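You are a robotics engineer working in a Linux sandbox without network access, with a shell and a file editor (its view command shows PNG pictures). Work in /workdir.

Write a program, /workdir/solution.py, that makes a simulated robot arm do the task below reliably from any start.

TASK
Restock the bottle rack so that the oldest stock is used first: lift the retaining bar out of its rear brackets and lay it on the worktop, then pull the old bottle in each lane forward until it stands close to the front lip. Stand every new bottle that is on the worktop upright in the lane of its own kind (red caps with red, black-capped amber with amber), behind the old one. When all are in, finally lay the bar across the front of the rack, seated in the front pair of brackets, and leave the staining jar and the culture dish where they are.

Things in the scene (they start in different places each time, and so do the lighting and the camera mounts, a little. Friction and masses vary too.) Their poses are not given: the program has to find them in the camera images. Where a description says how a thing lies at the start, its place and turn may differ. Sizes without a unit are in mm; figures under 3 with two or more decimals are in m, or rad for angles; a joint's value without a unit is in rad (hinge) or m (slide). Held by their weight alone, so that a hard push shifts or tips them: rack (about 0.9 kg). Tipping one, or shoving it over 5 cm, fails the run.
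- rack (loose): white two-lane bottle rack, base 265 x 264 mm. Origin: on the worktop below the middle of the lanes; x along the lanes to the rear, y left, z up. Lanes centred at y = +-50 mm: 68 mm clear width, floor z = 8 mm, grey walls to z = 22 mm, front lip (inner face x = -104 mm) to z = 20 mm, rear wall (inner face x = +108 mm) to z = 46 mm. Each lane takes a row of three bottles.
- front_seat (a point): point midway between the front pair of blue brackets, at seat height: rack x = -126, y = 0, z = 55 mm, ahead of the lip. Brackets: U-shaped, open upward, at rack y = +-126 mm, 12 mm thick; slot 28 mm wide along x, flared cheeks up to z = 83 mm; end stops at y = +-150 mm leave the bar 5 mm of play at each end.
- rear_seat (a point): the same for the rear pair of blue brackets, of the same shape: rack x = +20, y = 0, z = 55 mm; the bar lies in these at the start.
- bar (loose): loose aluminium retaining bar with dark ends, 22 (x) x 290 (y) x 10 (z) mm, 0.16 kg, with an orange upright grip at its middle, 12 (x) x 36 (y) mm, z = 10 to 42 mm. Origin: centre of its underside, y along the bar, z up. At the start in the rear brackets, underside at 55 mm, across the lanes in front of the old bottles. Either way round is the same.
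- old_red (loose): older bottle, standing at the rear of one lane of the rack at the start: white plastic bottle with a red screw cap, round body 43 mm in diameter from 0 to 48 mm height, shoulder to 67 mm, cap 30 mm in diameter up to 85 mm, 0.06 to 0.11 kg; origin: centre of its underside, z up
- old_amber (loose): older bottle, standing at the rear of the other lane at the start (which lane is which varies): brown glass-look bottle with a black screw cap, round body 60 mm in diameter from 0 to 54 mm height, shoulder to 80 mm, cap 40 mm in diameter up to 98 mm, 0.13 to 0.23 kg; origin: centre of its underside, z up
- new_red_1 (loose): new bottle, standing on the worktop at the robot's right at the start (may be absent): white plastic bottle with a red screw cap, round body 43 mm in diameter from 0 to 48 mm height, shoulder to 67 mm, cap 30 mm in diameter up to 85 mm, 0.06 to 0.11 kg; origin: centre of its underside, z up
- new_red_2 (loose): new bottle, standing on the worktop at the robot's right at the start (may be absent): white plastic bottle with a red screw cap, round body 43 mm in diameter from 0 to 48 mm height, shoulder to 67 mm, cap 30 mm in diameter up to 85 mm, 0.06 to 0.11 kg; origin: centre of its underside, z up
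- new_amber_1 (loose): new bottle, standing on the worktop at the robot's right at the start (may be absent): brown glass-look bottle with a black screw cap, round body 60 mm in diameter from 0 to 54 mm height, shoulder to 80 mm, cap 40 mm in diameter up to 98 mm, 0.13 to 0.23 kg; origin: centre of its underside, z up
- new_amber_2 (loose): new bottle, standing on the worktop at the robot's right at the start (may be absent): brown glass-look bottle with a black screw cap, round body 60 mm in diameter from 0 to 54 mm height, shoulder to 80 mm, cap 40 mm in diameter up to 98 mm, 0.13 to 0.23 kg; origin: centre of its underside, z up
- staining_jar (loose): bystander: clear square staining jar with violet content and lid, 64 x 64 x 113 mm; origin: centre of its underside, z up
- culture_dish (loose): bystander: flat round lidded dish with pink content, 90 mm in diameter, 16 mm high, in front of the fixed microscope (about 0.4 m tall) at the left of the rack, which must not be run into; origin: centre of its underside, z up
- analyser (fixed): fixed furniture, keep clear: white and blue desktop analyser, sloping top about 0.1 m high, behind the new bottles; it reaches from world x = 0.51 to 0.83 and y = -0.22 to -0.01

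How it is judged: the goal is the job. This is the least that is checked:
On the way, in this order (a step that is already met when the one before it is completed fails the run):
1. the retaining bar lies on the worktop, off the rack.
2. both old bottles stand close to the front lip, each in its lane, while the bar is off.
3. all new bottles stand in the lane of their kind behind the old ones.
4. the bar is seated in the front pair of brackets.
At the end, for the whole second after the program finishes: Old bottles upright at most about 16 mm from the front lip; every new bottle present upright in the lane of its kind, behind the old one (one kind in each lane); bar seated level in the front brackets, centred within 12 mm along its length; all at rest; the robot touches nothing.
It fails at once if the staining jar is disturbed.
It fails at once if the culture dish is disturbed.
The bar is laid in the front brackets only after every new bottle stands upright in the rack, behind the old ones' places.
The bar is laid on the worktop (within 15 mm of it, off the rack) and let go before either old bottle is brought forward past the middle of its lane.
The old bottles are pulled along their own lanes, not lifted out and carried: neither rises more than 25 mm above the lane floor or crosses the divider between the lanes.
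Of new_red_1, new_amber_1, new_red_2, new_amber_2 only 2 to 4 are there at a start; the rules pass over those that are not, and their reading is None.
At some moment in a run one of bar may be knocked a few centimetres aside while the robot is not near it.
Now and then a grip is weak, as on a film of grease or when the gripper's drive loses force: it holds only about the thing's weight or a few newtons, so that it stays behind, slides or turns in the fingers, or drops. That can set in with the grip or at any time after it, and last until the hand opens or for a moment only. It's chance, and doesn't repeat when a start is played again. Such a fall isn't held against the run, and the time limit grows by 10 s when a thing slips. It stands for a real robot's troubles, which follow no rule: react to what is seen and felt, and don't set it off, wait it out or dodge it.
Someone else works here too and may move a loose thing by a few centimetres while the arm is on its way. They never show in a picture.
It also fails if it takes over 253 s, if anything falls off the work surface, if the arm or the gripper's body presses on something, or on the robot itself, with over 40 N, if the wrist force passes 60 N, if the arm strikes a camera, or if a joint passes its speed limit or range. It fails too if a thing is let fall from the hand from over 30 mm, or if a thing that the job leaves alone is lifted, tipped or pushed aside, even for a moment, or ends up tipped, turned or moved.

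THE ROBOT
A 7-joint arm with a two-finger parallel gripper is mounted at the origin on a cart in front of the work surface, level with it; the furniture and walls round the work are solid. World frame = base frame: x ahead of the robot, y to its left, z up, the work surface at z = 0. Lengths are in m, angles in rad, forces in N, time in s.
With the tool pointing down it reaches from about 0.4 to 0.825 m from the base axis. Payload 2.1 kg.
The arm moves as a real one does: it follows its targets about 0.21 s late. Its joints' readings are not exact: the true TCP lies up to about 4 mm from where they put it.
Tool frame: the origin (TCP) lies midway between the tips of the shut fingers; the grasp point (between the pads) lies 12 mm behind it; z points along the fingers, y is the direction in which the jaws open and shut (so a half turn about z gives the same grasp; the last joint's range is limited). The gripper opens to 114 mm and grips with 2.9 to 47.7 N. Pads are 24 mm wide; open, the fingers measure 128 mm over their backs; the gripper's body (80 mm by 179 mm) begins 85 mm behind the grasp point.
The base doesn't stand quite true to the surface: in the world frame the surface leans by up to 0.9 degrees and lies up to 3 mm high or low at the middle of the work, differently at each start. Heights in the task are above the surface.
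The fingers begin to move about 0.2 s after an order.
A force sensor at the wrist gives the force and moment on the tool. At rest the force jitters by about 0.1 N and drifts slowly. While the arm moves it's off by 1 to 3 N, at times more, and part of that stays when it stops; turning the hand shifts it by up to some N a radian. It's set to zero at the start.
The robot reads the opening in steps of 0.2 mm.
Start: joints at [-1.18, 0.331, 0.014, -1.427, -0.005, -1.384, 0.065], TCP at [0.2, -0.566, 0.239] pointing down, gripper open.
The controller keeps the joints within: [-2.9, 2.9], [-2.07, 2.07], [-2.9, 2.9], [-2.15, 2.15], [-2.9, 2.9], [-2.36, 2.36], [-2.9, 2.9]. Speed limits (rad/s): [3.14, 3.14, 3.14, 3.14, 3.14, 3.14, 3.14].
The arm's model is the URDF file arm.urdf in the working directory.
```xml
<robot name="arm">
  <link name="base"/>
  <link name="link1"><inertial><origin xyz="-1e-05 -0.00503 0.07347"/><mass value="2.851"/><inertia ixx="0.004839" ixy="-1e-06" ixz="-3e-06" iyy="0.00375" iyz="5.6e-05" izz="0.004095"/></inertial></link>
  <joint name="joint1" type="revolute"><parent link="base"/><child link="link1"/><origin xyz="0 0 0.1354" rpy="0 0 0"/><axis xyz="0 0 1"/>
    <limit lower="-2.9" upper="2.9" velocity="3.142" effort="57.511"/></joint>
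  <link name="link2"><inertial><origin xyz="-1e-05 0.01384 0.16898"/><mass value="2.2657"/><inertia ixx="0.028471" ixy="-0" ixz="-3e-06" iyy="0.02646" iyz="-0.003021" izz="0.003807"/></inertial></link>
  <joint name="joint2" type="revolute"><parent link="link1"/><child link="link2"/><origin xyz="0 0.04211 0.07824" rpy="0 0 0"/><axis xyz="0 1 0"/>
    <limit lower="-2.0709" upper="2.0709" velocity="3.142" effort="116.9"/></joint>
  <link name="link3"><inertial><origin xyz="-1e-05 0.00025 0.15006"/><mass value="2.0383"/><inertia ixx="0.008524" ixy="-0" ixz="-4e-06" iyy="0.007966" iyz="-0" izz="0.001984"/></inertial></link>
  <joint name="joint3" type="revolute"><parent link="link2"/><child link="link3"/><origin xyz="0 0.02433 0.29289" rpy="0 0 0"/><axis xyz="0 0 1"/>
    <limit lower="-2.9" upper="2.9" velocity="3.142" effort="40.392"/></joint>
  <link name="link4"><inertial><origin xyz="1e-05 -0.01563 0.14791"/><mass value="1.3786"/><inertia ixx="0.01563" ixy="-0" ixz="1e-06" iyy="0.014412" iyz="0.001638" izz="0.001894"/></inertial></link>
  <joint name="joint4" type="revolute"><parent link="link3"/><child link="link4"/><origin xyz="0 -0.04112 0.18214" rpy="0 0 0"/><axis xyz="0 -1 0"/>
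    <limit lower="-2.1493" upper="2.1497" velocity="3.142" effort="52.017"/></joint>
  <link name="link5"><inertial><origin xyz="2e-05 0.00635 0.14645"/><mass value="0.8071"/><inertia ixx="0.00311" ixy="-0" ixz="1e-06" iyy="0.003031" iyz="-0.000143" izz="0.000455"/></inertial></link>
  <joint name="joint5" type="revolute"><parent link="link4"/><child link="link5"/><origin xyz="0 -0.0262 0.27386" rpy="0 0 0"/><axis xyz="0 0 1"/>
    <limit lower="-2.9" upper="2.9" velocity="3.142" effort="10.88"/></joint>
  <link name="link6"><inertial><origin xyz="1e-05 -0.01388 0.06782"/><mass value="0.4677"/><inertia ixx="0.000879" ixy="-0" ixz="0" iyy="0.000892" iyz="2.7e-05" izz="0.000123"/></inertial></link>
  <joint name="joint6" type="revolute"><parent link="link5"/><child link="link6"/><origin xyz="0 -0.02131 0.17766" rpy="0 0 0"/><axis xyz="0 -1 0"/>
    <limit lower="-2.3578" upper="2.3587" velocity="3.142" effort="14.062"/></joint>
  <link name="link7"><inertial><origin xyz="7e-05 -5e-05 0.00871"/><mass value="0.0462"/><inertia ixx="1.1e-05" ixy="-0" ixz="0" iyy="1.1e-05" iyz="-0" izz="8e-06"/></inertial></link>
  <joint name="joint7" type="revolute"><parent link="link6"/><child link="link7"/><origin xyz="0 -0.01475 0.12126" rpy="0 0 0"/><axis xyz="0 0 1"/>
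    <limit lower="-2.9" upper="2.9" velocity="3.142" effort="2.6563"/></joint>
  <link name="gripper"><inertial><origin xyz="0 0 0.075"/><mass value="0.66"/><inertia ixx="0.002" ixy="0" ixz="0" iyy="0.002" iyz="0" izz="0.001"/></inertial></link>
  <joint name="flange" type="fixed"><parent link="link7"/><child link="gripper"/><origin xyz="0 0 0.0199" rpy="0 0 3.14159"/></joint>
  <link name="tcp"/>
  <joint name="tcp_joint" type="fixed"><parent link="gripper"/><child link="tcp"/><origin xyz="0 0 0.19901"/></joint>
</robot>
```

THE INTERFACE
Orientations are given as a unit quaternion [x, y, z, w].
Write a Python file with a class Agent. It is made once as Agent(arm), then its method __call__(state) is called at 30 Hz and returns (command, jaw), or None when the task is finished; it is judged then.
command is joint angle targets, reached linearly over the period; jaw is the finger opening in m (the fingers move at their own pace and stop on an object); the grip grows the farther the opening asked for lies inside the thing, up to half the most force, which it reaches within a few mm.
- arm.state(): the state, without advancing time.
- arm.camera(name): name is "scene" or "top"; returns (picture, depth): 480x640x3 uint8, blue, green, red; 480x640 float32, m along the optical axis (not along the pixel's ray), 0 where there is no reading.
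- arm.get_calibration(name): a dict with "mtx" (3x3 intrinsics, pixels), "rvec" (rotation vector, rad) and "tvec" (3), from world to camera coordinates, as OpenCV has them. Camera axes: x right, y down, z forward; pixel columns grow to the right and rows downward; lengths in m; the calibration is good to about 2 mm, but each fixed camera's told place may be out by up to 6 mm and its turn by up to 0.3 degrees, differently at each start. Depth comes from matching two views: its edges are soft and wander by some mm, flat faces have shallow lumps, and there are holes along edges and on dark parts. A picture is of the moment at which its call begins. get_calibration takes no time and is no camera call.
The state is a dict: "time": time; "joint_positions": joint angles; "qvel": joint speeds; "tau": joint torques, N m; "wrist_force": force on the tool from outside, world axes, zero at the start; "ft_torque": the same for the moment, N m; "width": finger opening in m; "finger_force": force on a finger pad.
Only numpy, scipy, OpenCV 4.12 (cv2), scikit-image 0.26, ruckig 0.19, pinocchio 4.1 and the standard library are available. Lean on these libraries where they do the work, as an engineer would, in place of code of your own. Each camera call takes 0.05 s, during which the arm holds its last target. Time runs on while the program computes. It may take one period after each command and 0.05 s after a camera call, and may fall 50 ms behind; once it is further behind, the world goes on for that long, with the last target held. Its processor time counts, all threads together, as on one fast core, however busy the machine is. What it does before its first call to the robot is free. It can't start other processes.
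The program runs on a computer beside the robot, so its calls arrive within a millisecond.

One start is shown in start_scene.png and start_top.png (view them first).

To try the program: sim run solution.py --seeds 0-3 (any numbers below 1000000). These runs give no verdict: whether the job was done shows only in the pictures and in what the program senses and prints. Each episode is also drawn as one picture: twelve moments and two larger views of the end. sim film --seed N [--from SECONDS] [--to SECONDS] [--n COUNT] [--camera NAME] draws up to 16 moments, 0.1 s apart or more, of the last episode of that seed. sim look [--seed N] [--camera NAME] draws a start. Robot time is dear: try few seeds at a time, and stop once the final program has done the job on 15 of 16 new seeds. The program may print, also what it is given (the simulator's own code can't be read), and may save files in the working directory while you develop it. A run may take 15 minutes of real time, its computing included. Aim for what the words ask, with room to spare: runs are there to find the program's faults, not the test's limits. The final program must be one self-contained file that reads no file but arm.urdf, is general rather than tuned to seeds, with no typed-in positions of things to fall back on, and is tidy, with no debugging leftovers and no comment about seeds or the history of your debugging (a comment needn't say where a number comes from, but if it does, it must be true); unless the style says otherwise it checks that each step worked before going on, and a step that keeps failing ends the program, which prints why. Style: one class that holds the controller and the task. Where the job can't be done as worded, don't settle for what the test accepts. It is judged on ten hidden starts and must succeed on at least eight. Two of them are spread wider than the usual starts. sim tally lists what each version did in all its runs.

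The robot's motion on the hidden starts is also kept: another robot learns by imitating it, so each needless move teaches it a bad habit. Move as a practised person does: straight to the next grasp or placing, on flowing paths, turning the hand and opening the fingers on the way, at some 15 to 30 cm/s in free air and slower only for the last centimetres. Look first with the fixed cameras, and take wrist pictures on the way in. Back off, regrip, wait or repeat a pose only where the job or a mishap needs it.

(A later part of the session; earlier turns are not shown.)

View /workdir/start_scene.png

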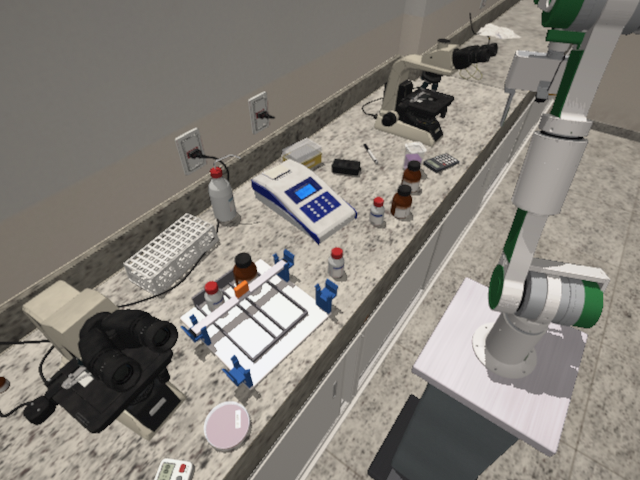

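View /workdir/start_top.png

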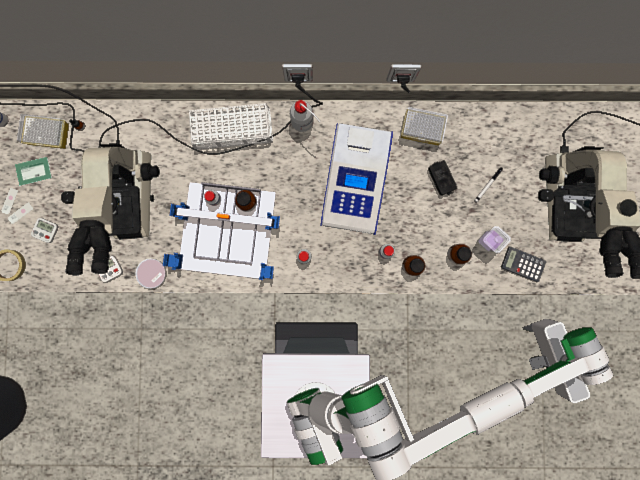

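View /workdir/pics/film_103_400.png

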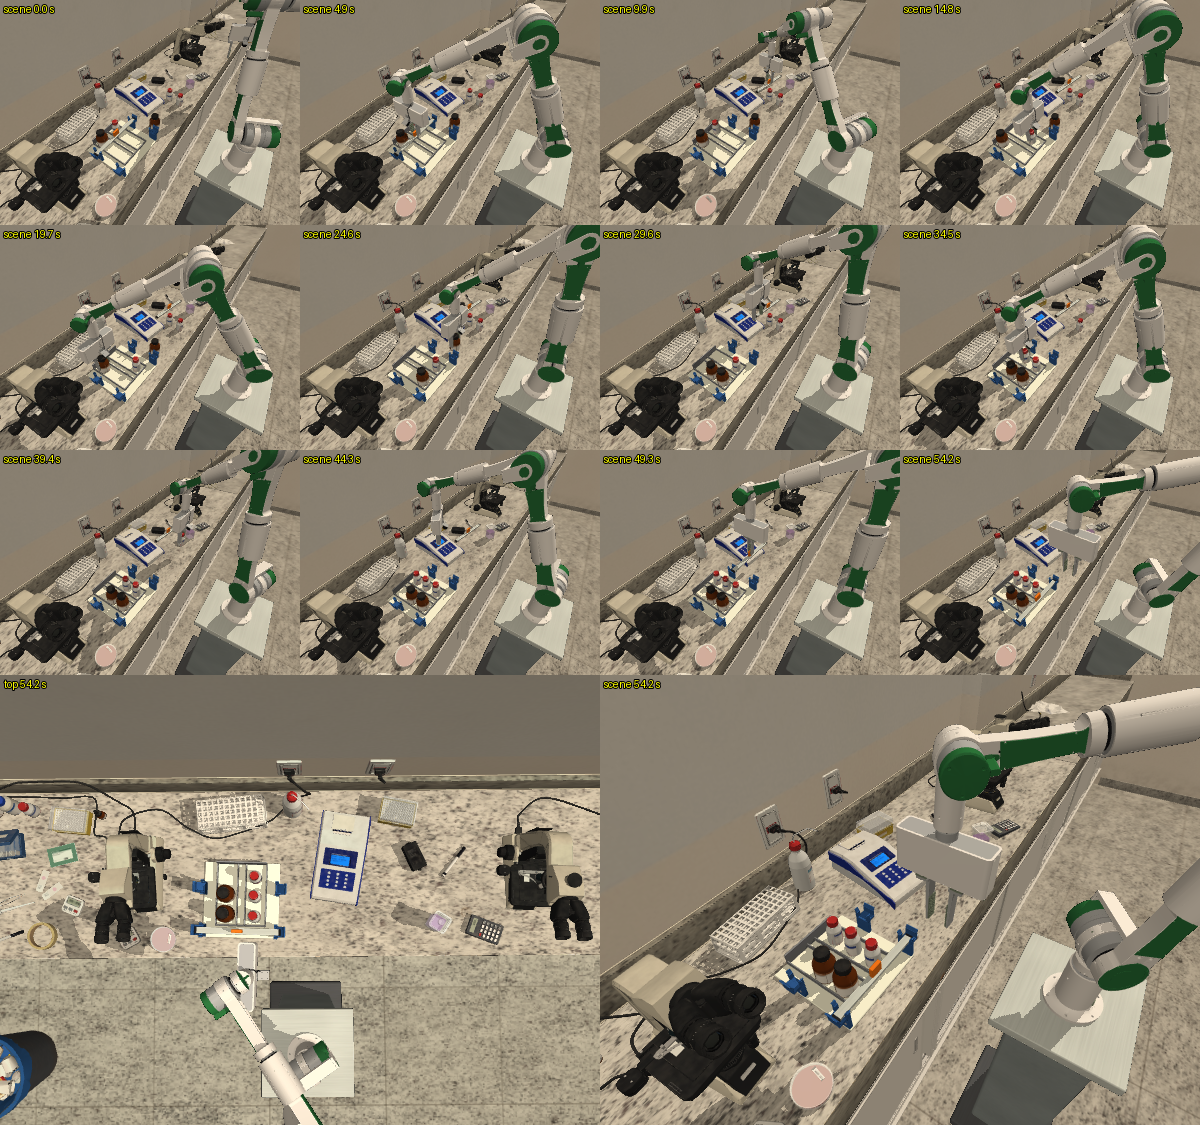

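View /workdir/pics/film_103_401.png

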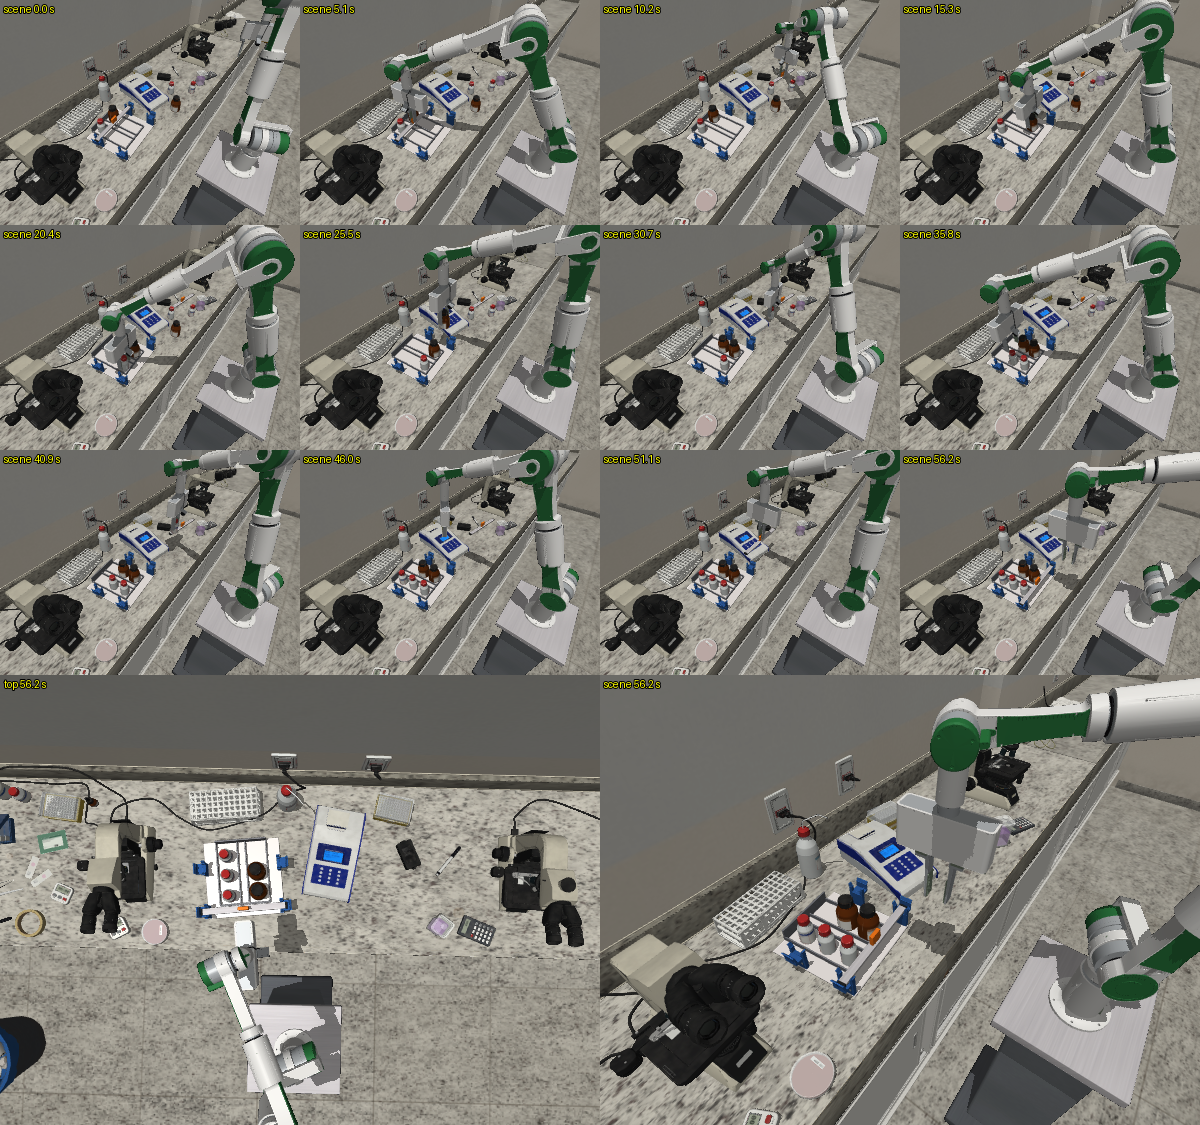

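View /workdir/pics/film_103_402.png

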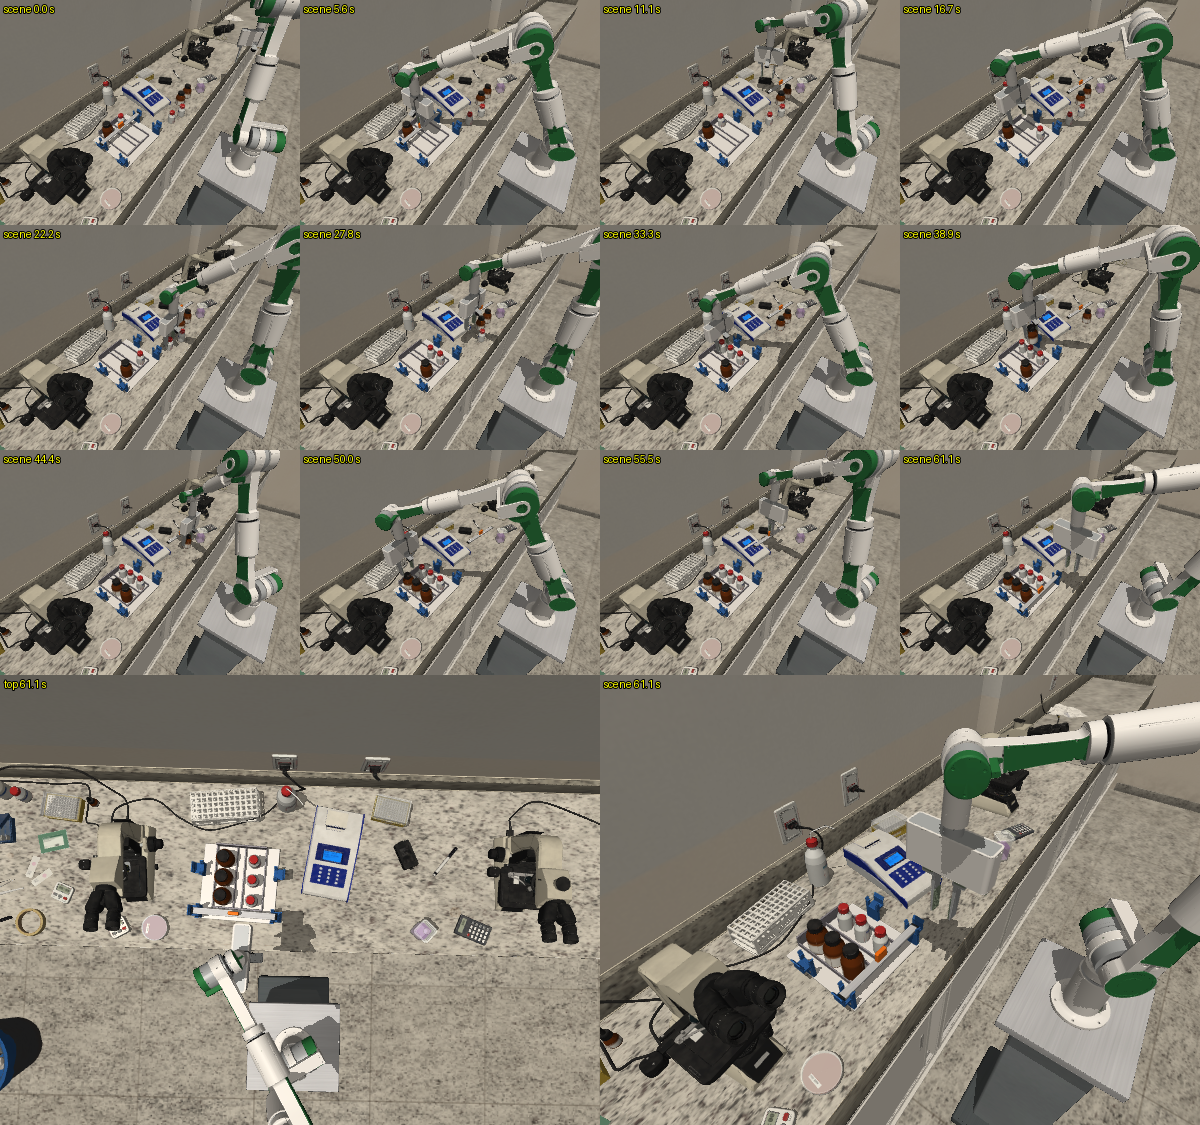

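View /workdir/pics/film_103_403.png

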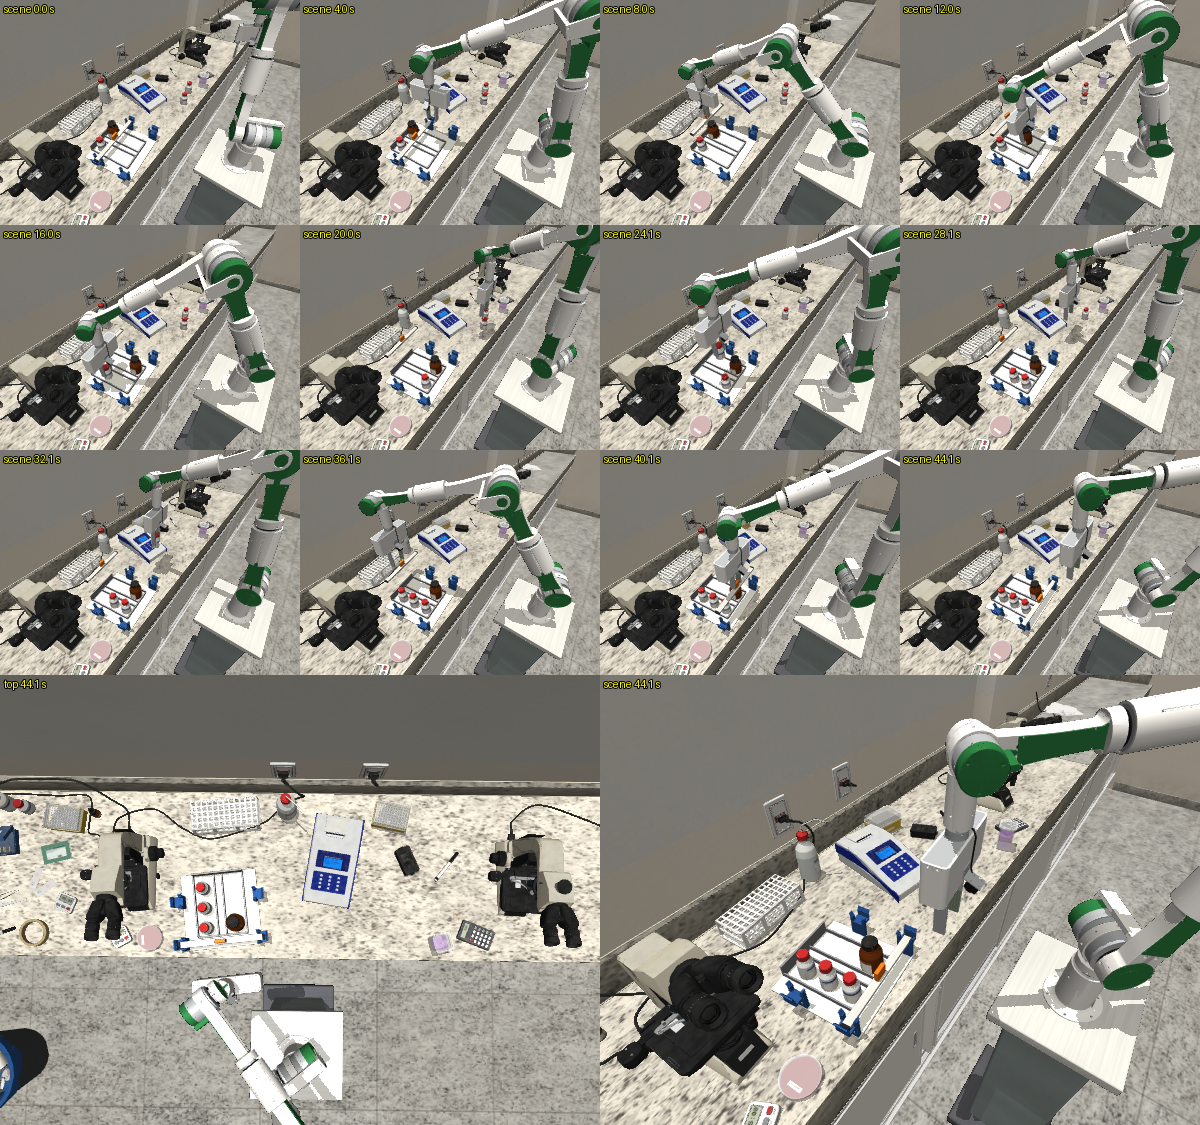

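```bash
cd /workdir && sim run solution.py --seeds 404-407
```

```text
seed 404: ran (43.23 s, 0.68 s of it while the program computed)
  peaks (forces smoothed over 0.04 s; joint_speed as a share of its limit): {'wrist_N': 3.06, 'joint_speed': 0.56}; upsets: ['new_red_2 was moved 27 mm at 2.7 s', 'bar knocked at 41.3 s']
  printed:
    11.2 s, old red bottle: the grip is weak, so it is renewed
    16.8 s, old amber bottle: the grip is weak, so it is renewed
    Done: the rack is restocked and the bar is seated in front.
seed 405: ran (56.88 s, 1.43 s of it while the program computed)
  peaks (forces smoothed over 0.04 s; joint_speed as a share of its limit): {'wrist_N': 5.33, 'joint_speed': 0.56}; upsets: ['bar knocked at 38.5 s']
  printed:
    Done: the rack is restocked and the bar is seated in front.
seed 406: ran (54.21 s, 1.46 s of it while the program computed)
  peaks (forces smoothed over 0.04 s; joint_speed as a share of its limit): {'wrist_N': 5.0, 'joint_speed': 0.61}; upsets: ['bar knocked at 25.6 s']
  printed:
    Done: the rack is restocked and the bar is seated in front.
seed 407: ran (49.08 s, 1.09 s of it while the program computed)
  peaks (forces smoothed over 0.04 s; joint_speed as a share of its limit): {'wrist_N': 4.6, 'joint_speed': 0.6}; upsets: ['bar knocked at 24.6 s']
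  printed:
    Done: the rack is restocked and the bar is seated in front.
seed 404 drawn, picture: /workdir/pics/film_107_404.png
seed 405 drawn, picture: /workdir/pics/film_107_405.png
seed 406 drawn, picture: /workdir/pics/film_107_406.png
seed 407 drawn, picture: /workdir/pics/film_107_407.png
4 run
```

View /workdir/pics/film_107_404.png

View /workdir/pics/film_107_405.png

View /workdir/pics/film_107_406.png

View /workdir/pics/film_107_407.png

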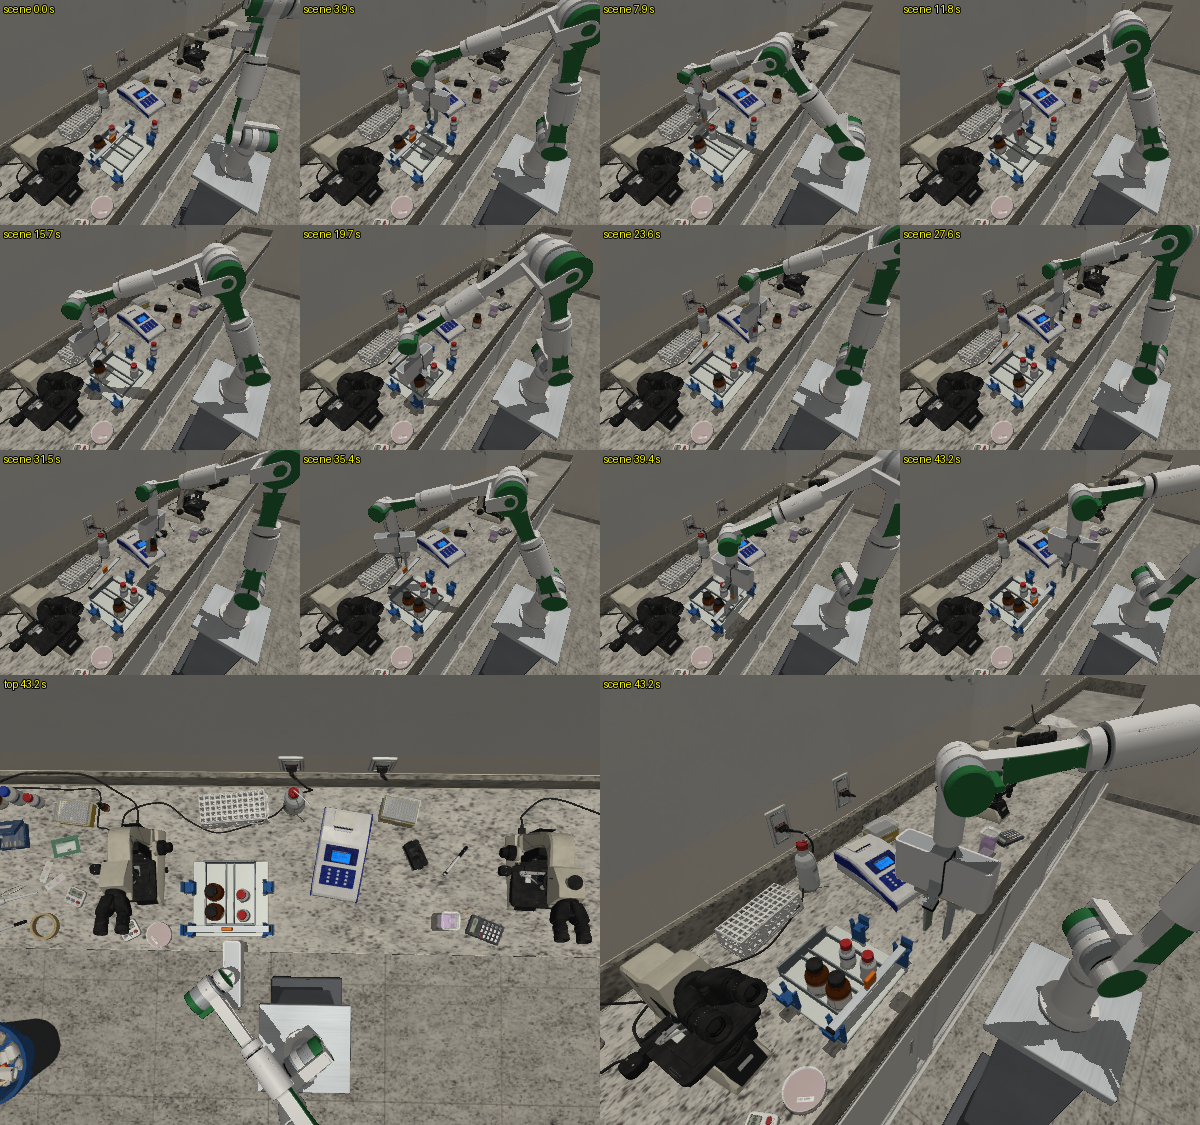

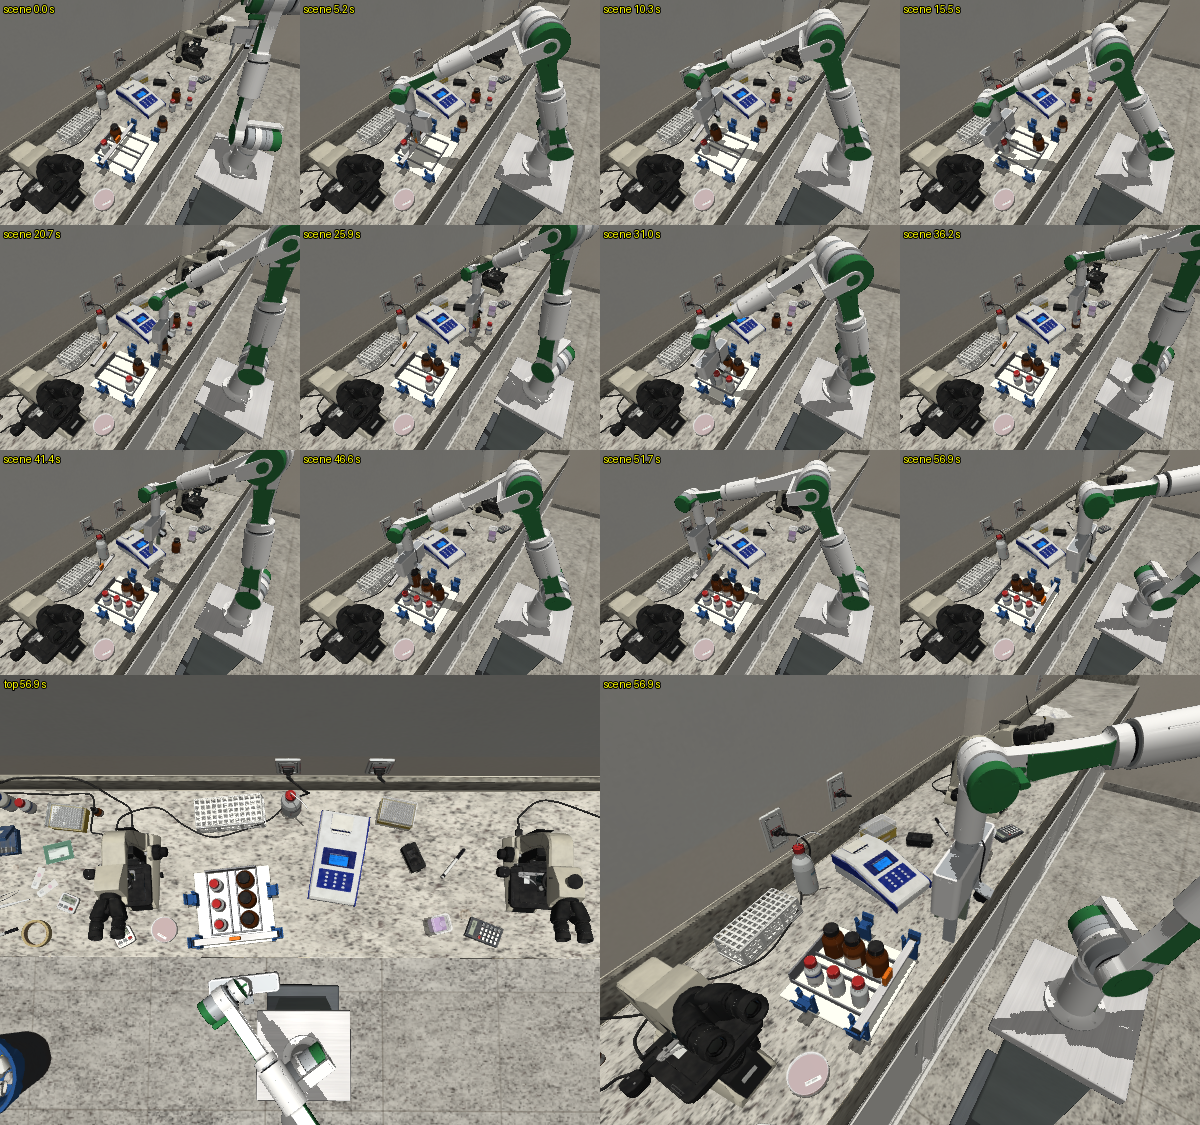

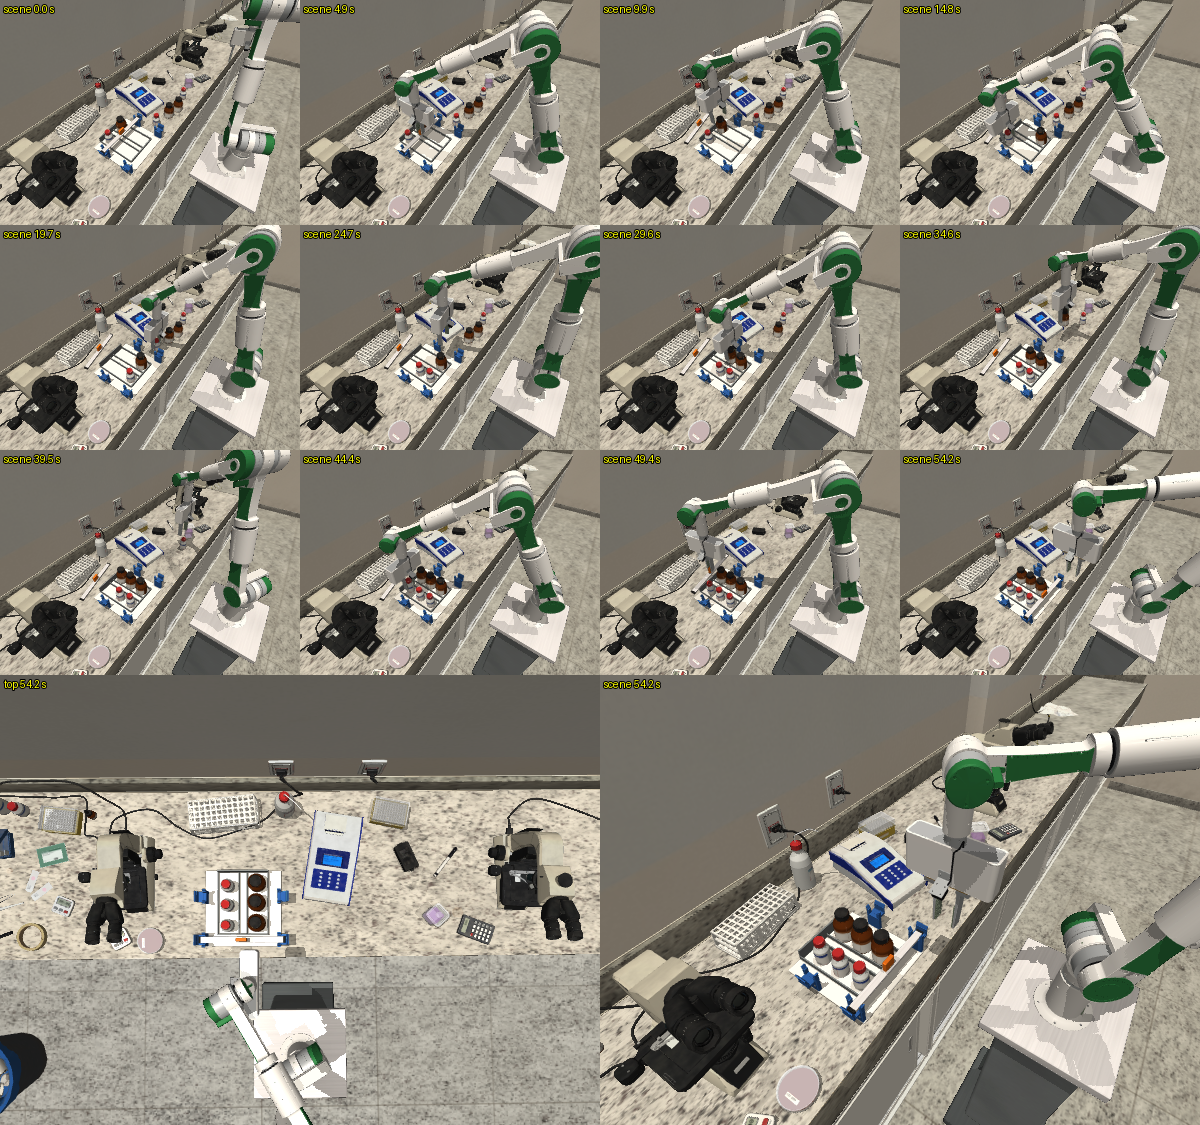

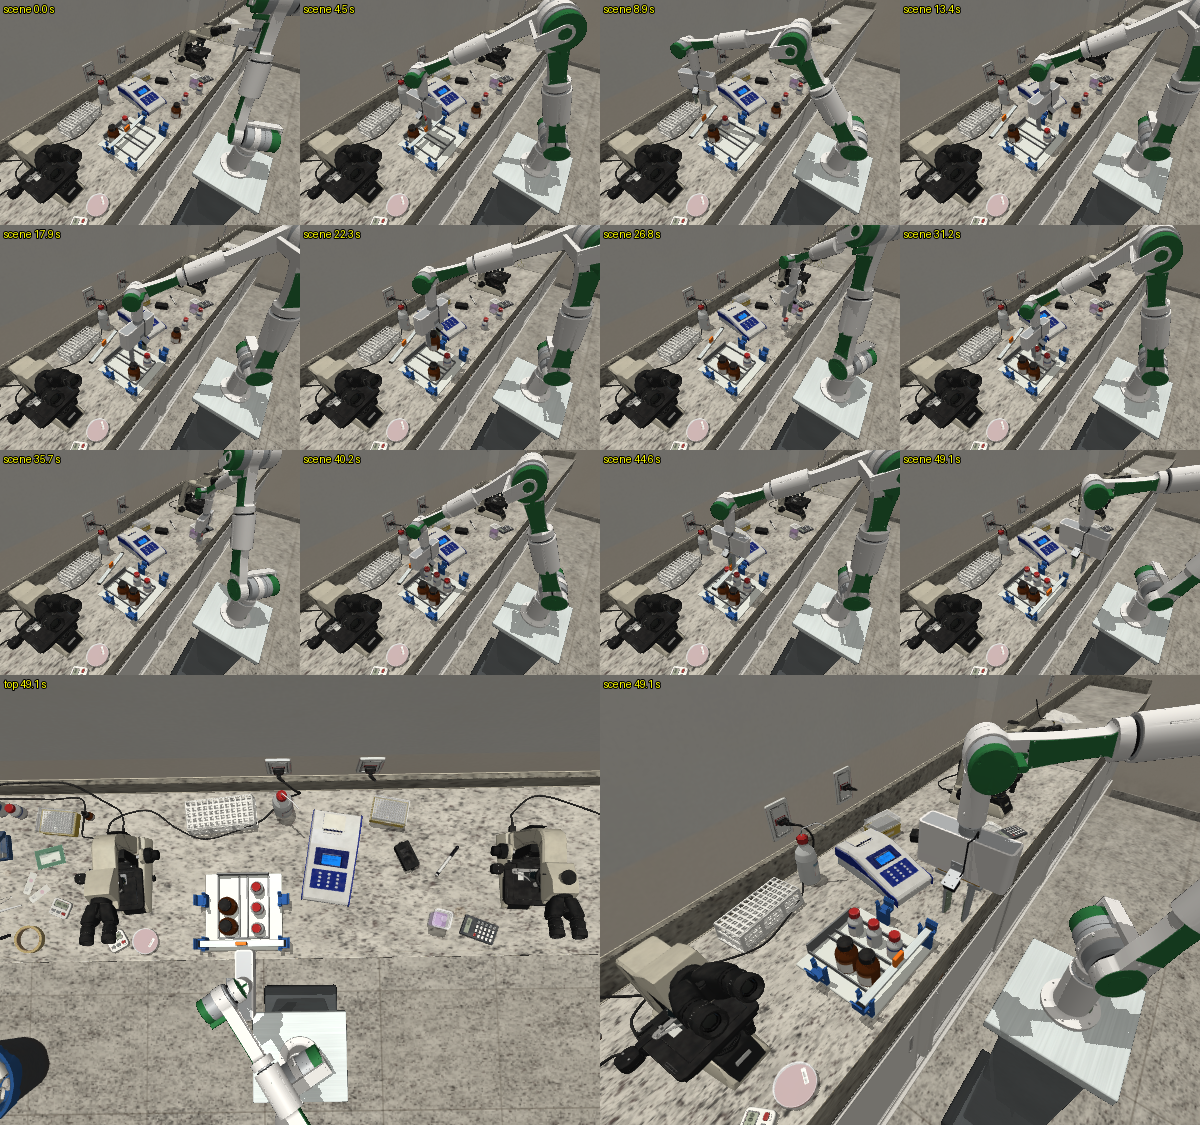

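```bash
cd /workdir && sim run solution.py --seeds 408-411
```

```text
seed 408: ran (43.83 s, 0.64 s of it while the program computed)
  peaks (forces smoothed over 0.04 s; joint_speed as a share of its limit): {'wrist_N': 5.08, 'joint_speed': 0.5}; upsets: ['new_red_1 was moved 26 mm at 1.6 s', 'bar knocked at 42.0 s']
  printed:
    Done: the rack is restocked and the bar is seated in front.
seed 409: ran (61.53 s, 1.24 s of it while the program computed)
  peaks (forces smoothed over 0.04 s; joint_speed as a share of its limit): {'wrist_N': 4.8, 'joint_speed': 0.47}
  printed:
    Done: the rack is restocked and the bar is seated in front.
seed 410: ran (51.79 s, 0.94 s of it while the program computed)
  peaks (forces smoothed over 0.04 s; joint_speed as a share of its limit): {'wrist_N': 5.27, 'joint_speed': 0.59}; upsets: ['bar knocked at 33.6 s']
  printed:
    Done: the rack is restocked and the bar is seated in front.
seed 411: ran (60.14 s, 0.94 s of it while the program computed)
  peaks (forces smoothed over 0.04 s; joint_speed as a share of its limit): {'wrist_N': 10.59, 'joint_speed': 0.62}; upsets: ['new_red_1 was moved 29 mm at 2.5 s', 'bar knocked at 33.4 s']
  printed:
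    46.0 s, bar: the fingers met something beside it
    Done: the rack is restocked and the bar is seated in front.
seed 408 drawn, picture: /workdir/pics/film_111_408.png
seed 409 drawn, picture: /workdir/pics/film_111_409.png
seed 410 drawn, picture: /workdir/pics/film_111_410.png
seed 411 drawn, picture: /workdir/pics/film_111_411.png
4 run
```

View /workdir/pics/film_111_408.png

View /workdir/pics/film_111_409.png

View /workdir/pics/film_111_410.png

View /workdir/pics/film_111_411.png

```bash
cd /workdir && sim film --seed 411 --from 43 --to 55 --n 12 --camera scene
```

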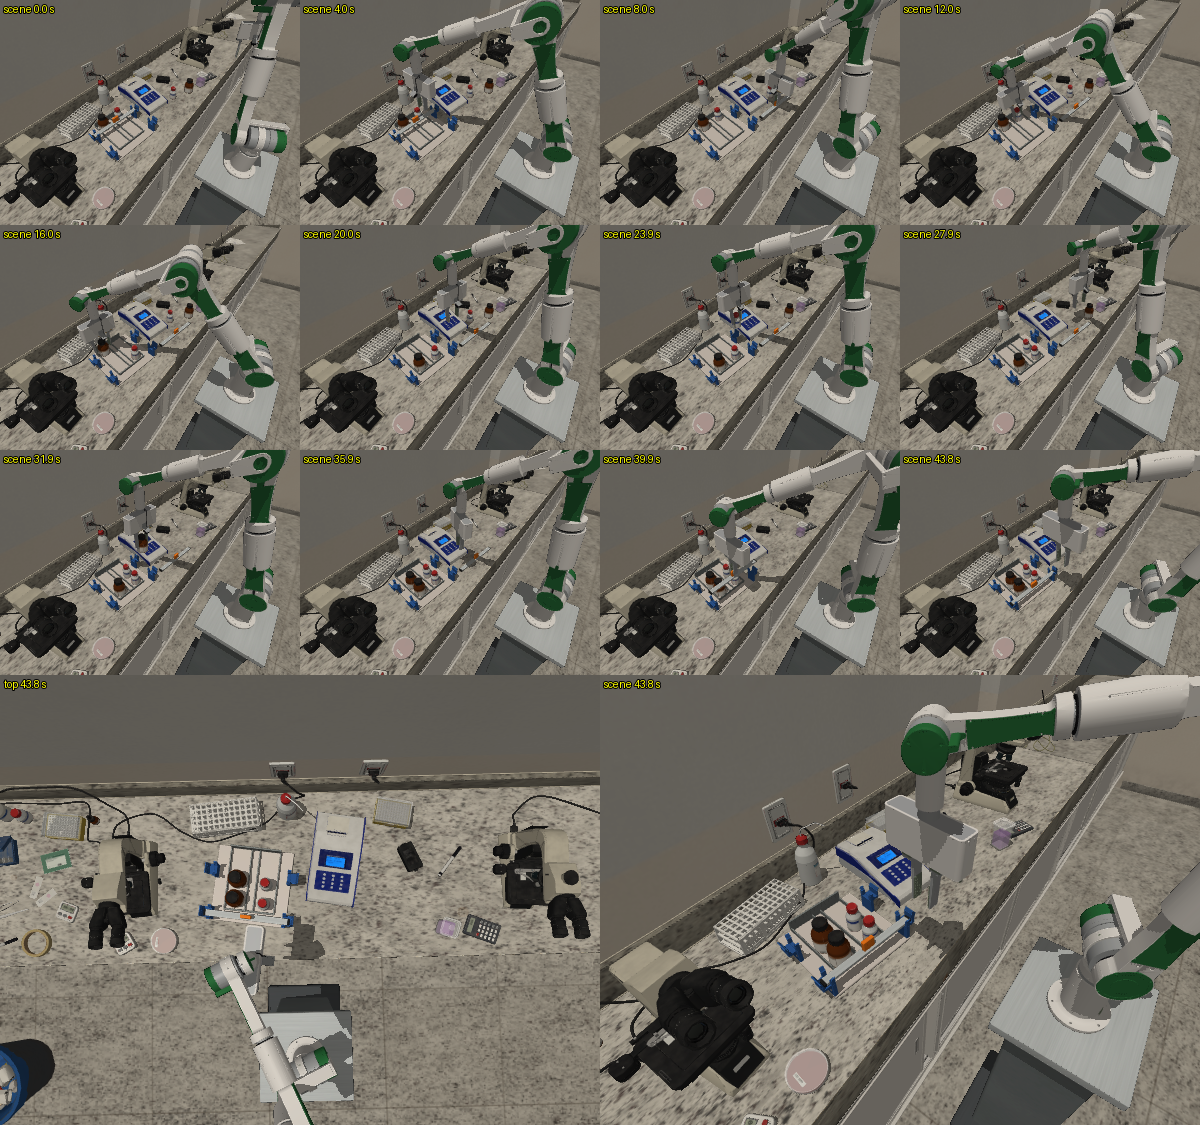

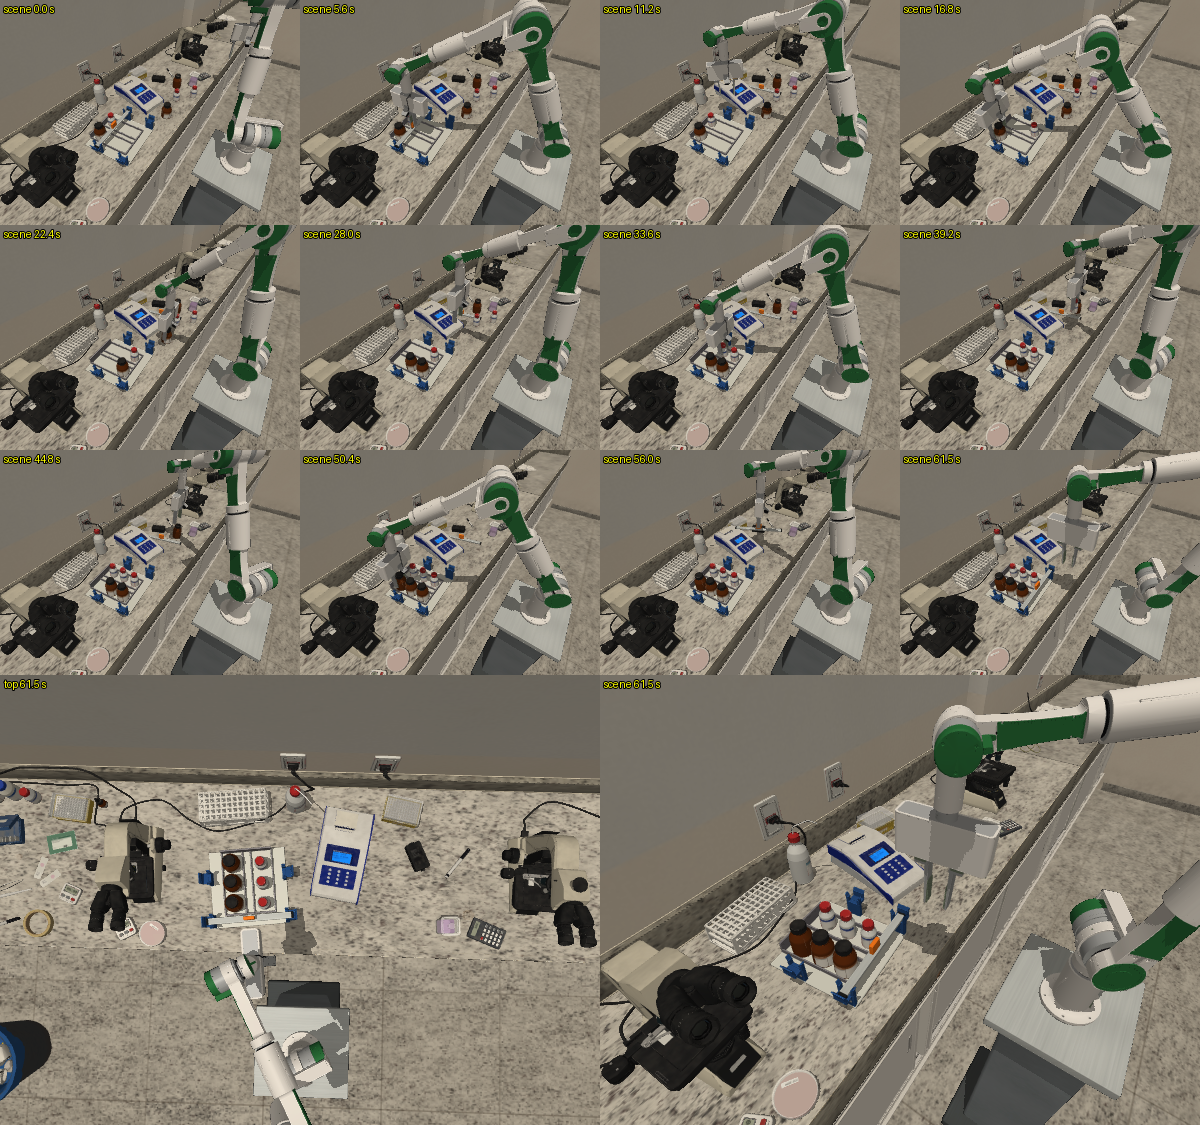

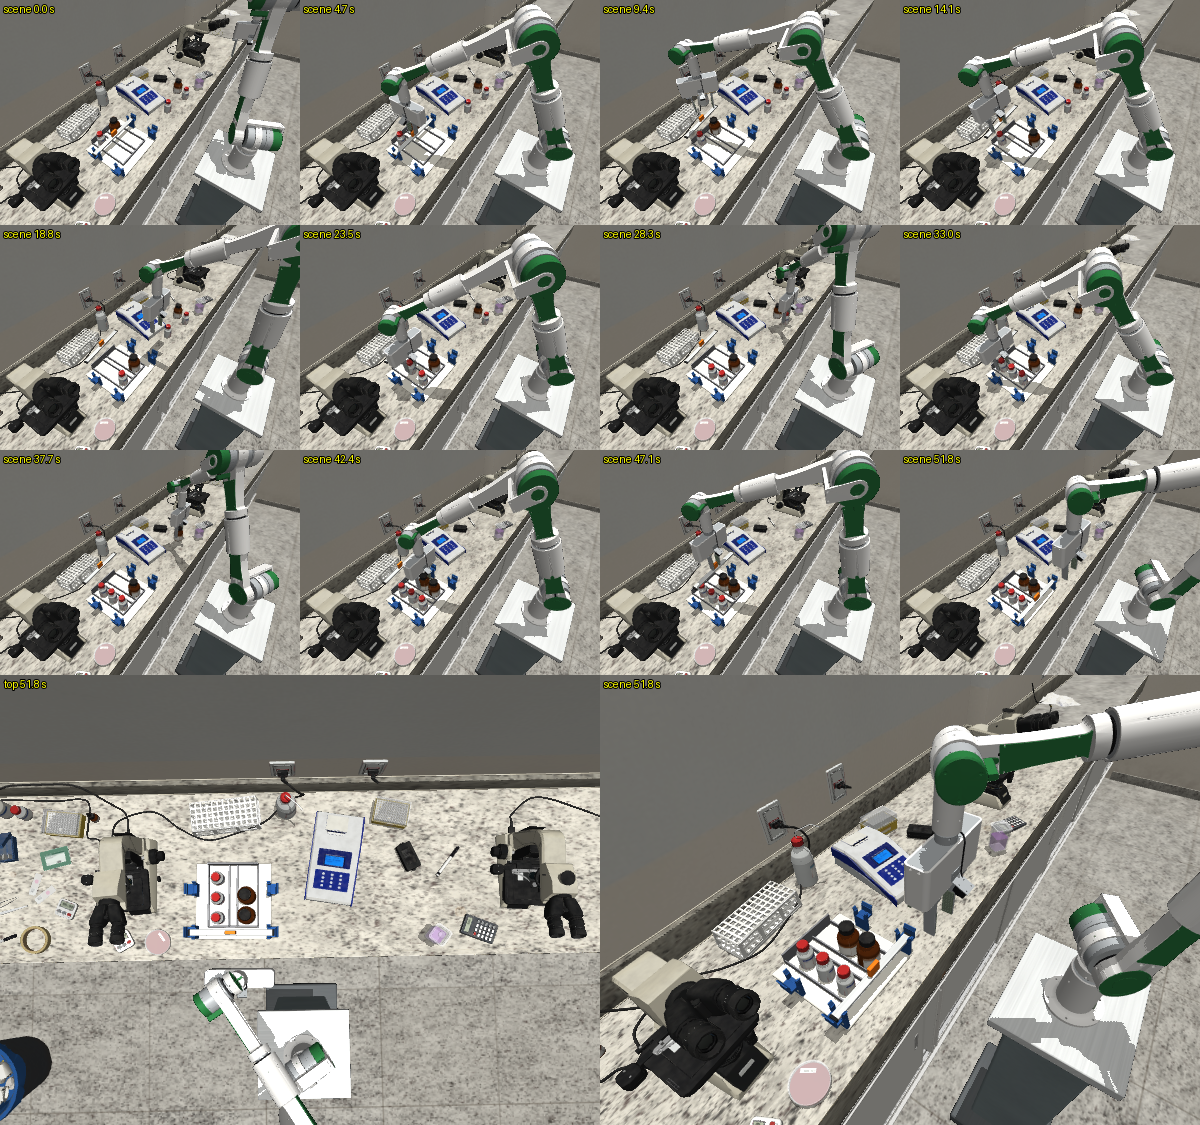

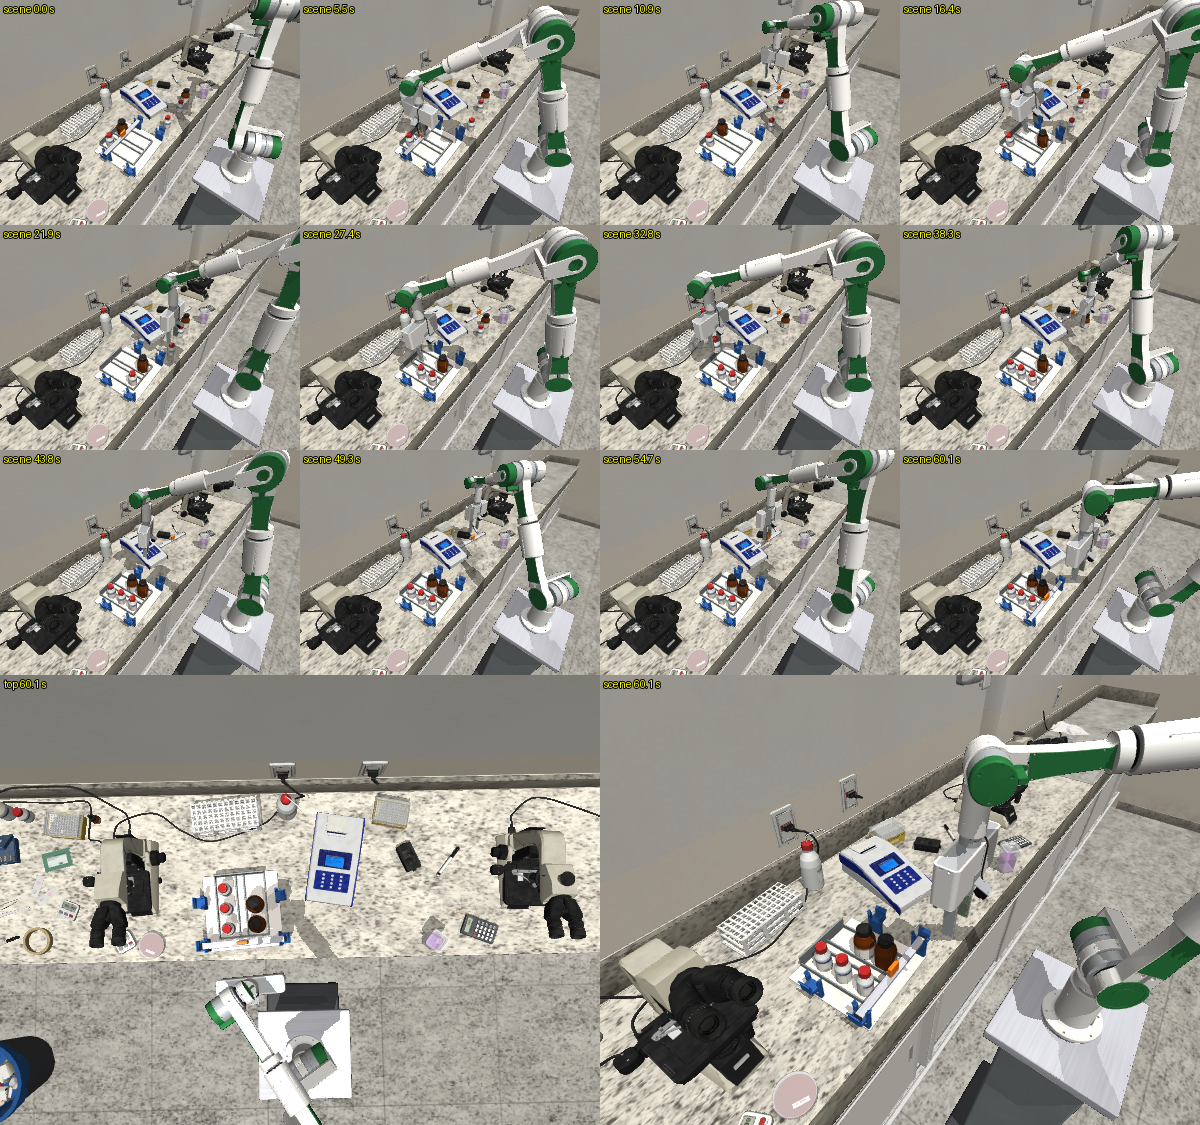

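```text
picture: /workdir/pics/part_6_411.png
```

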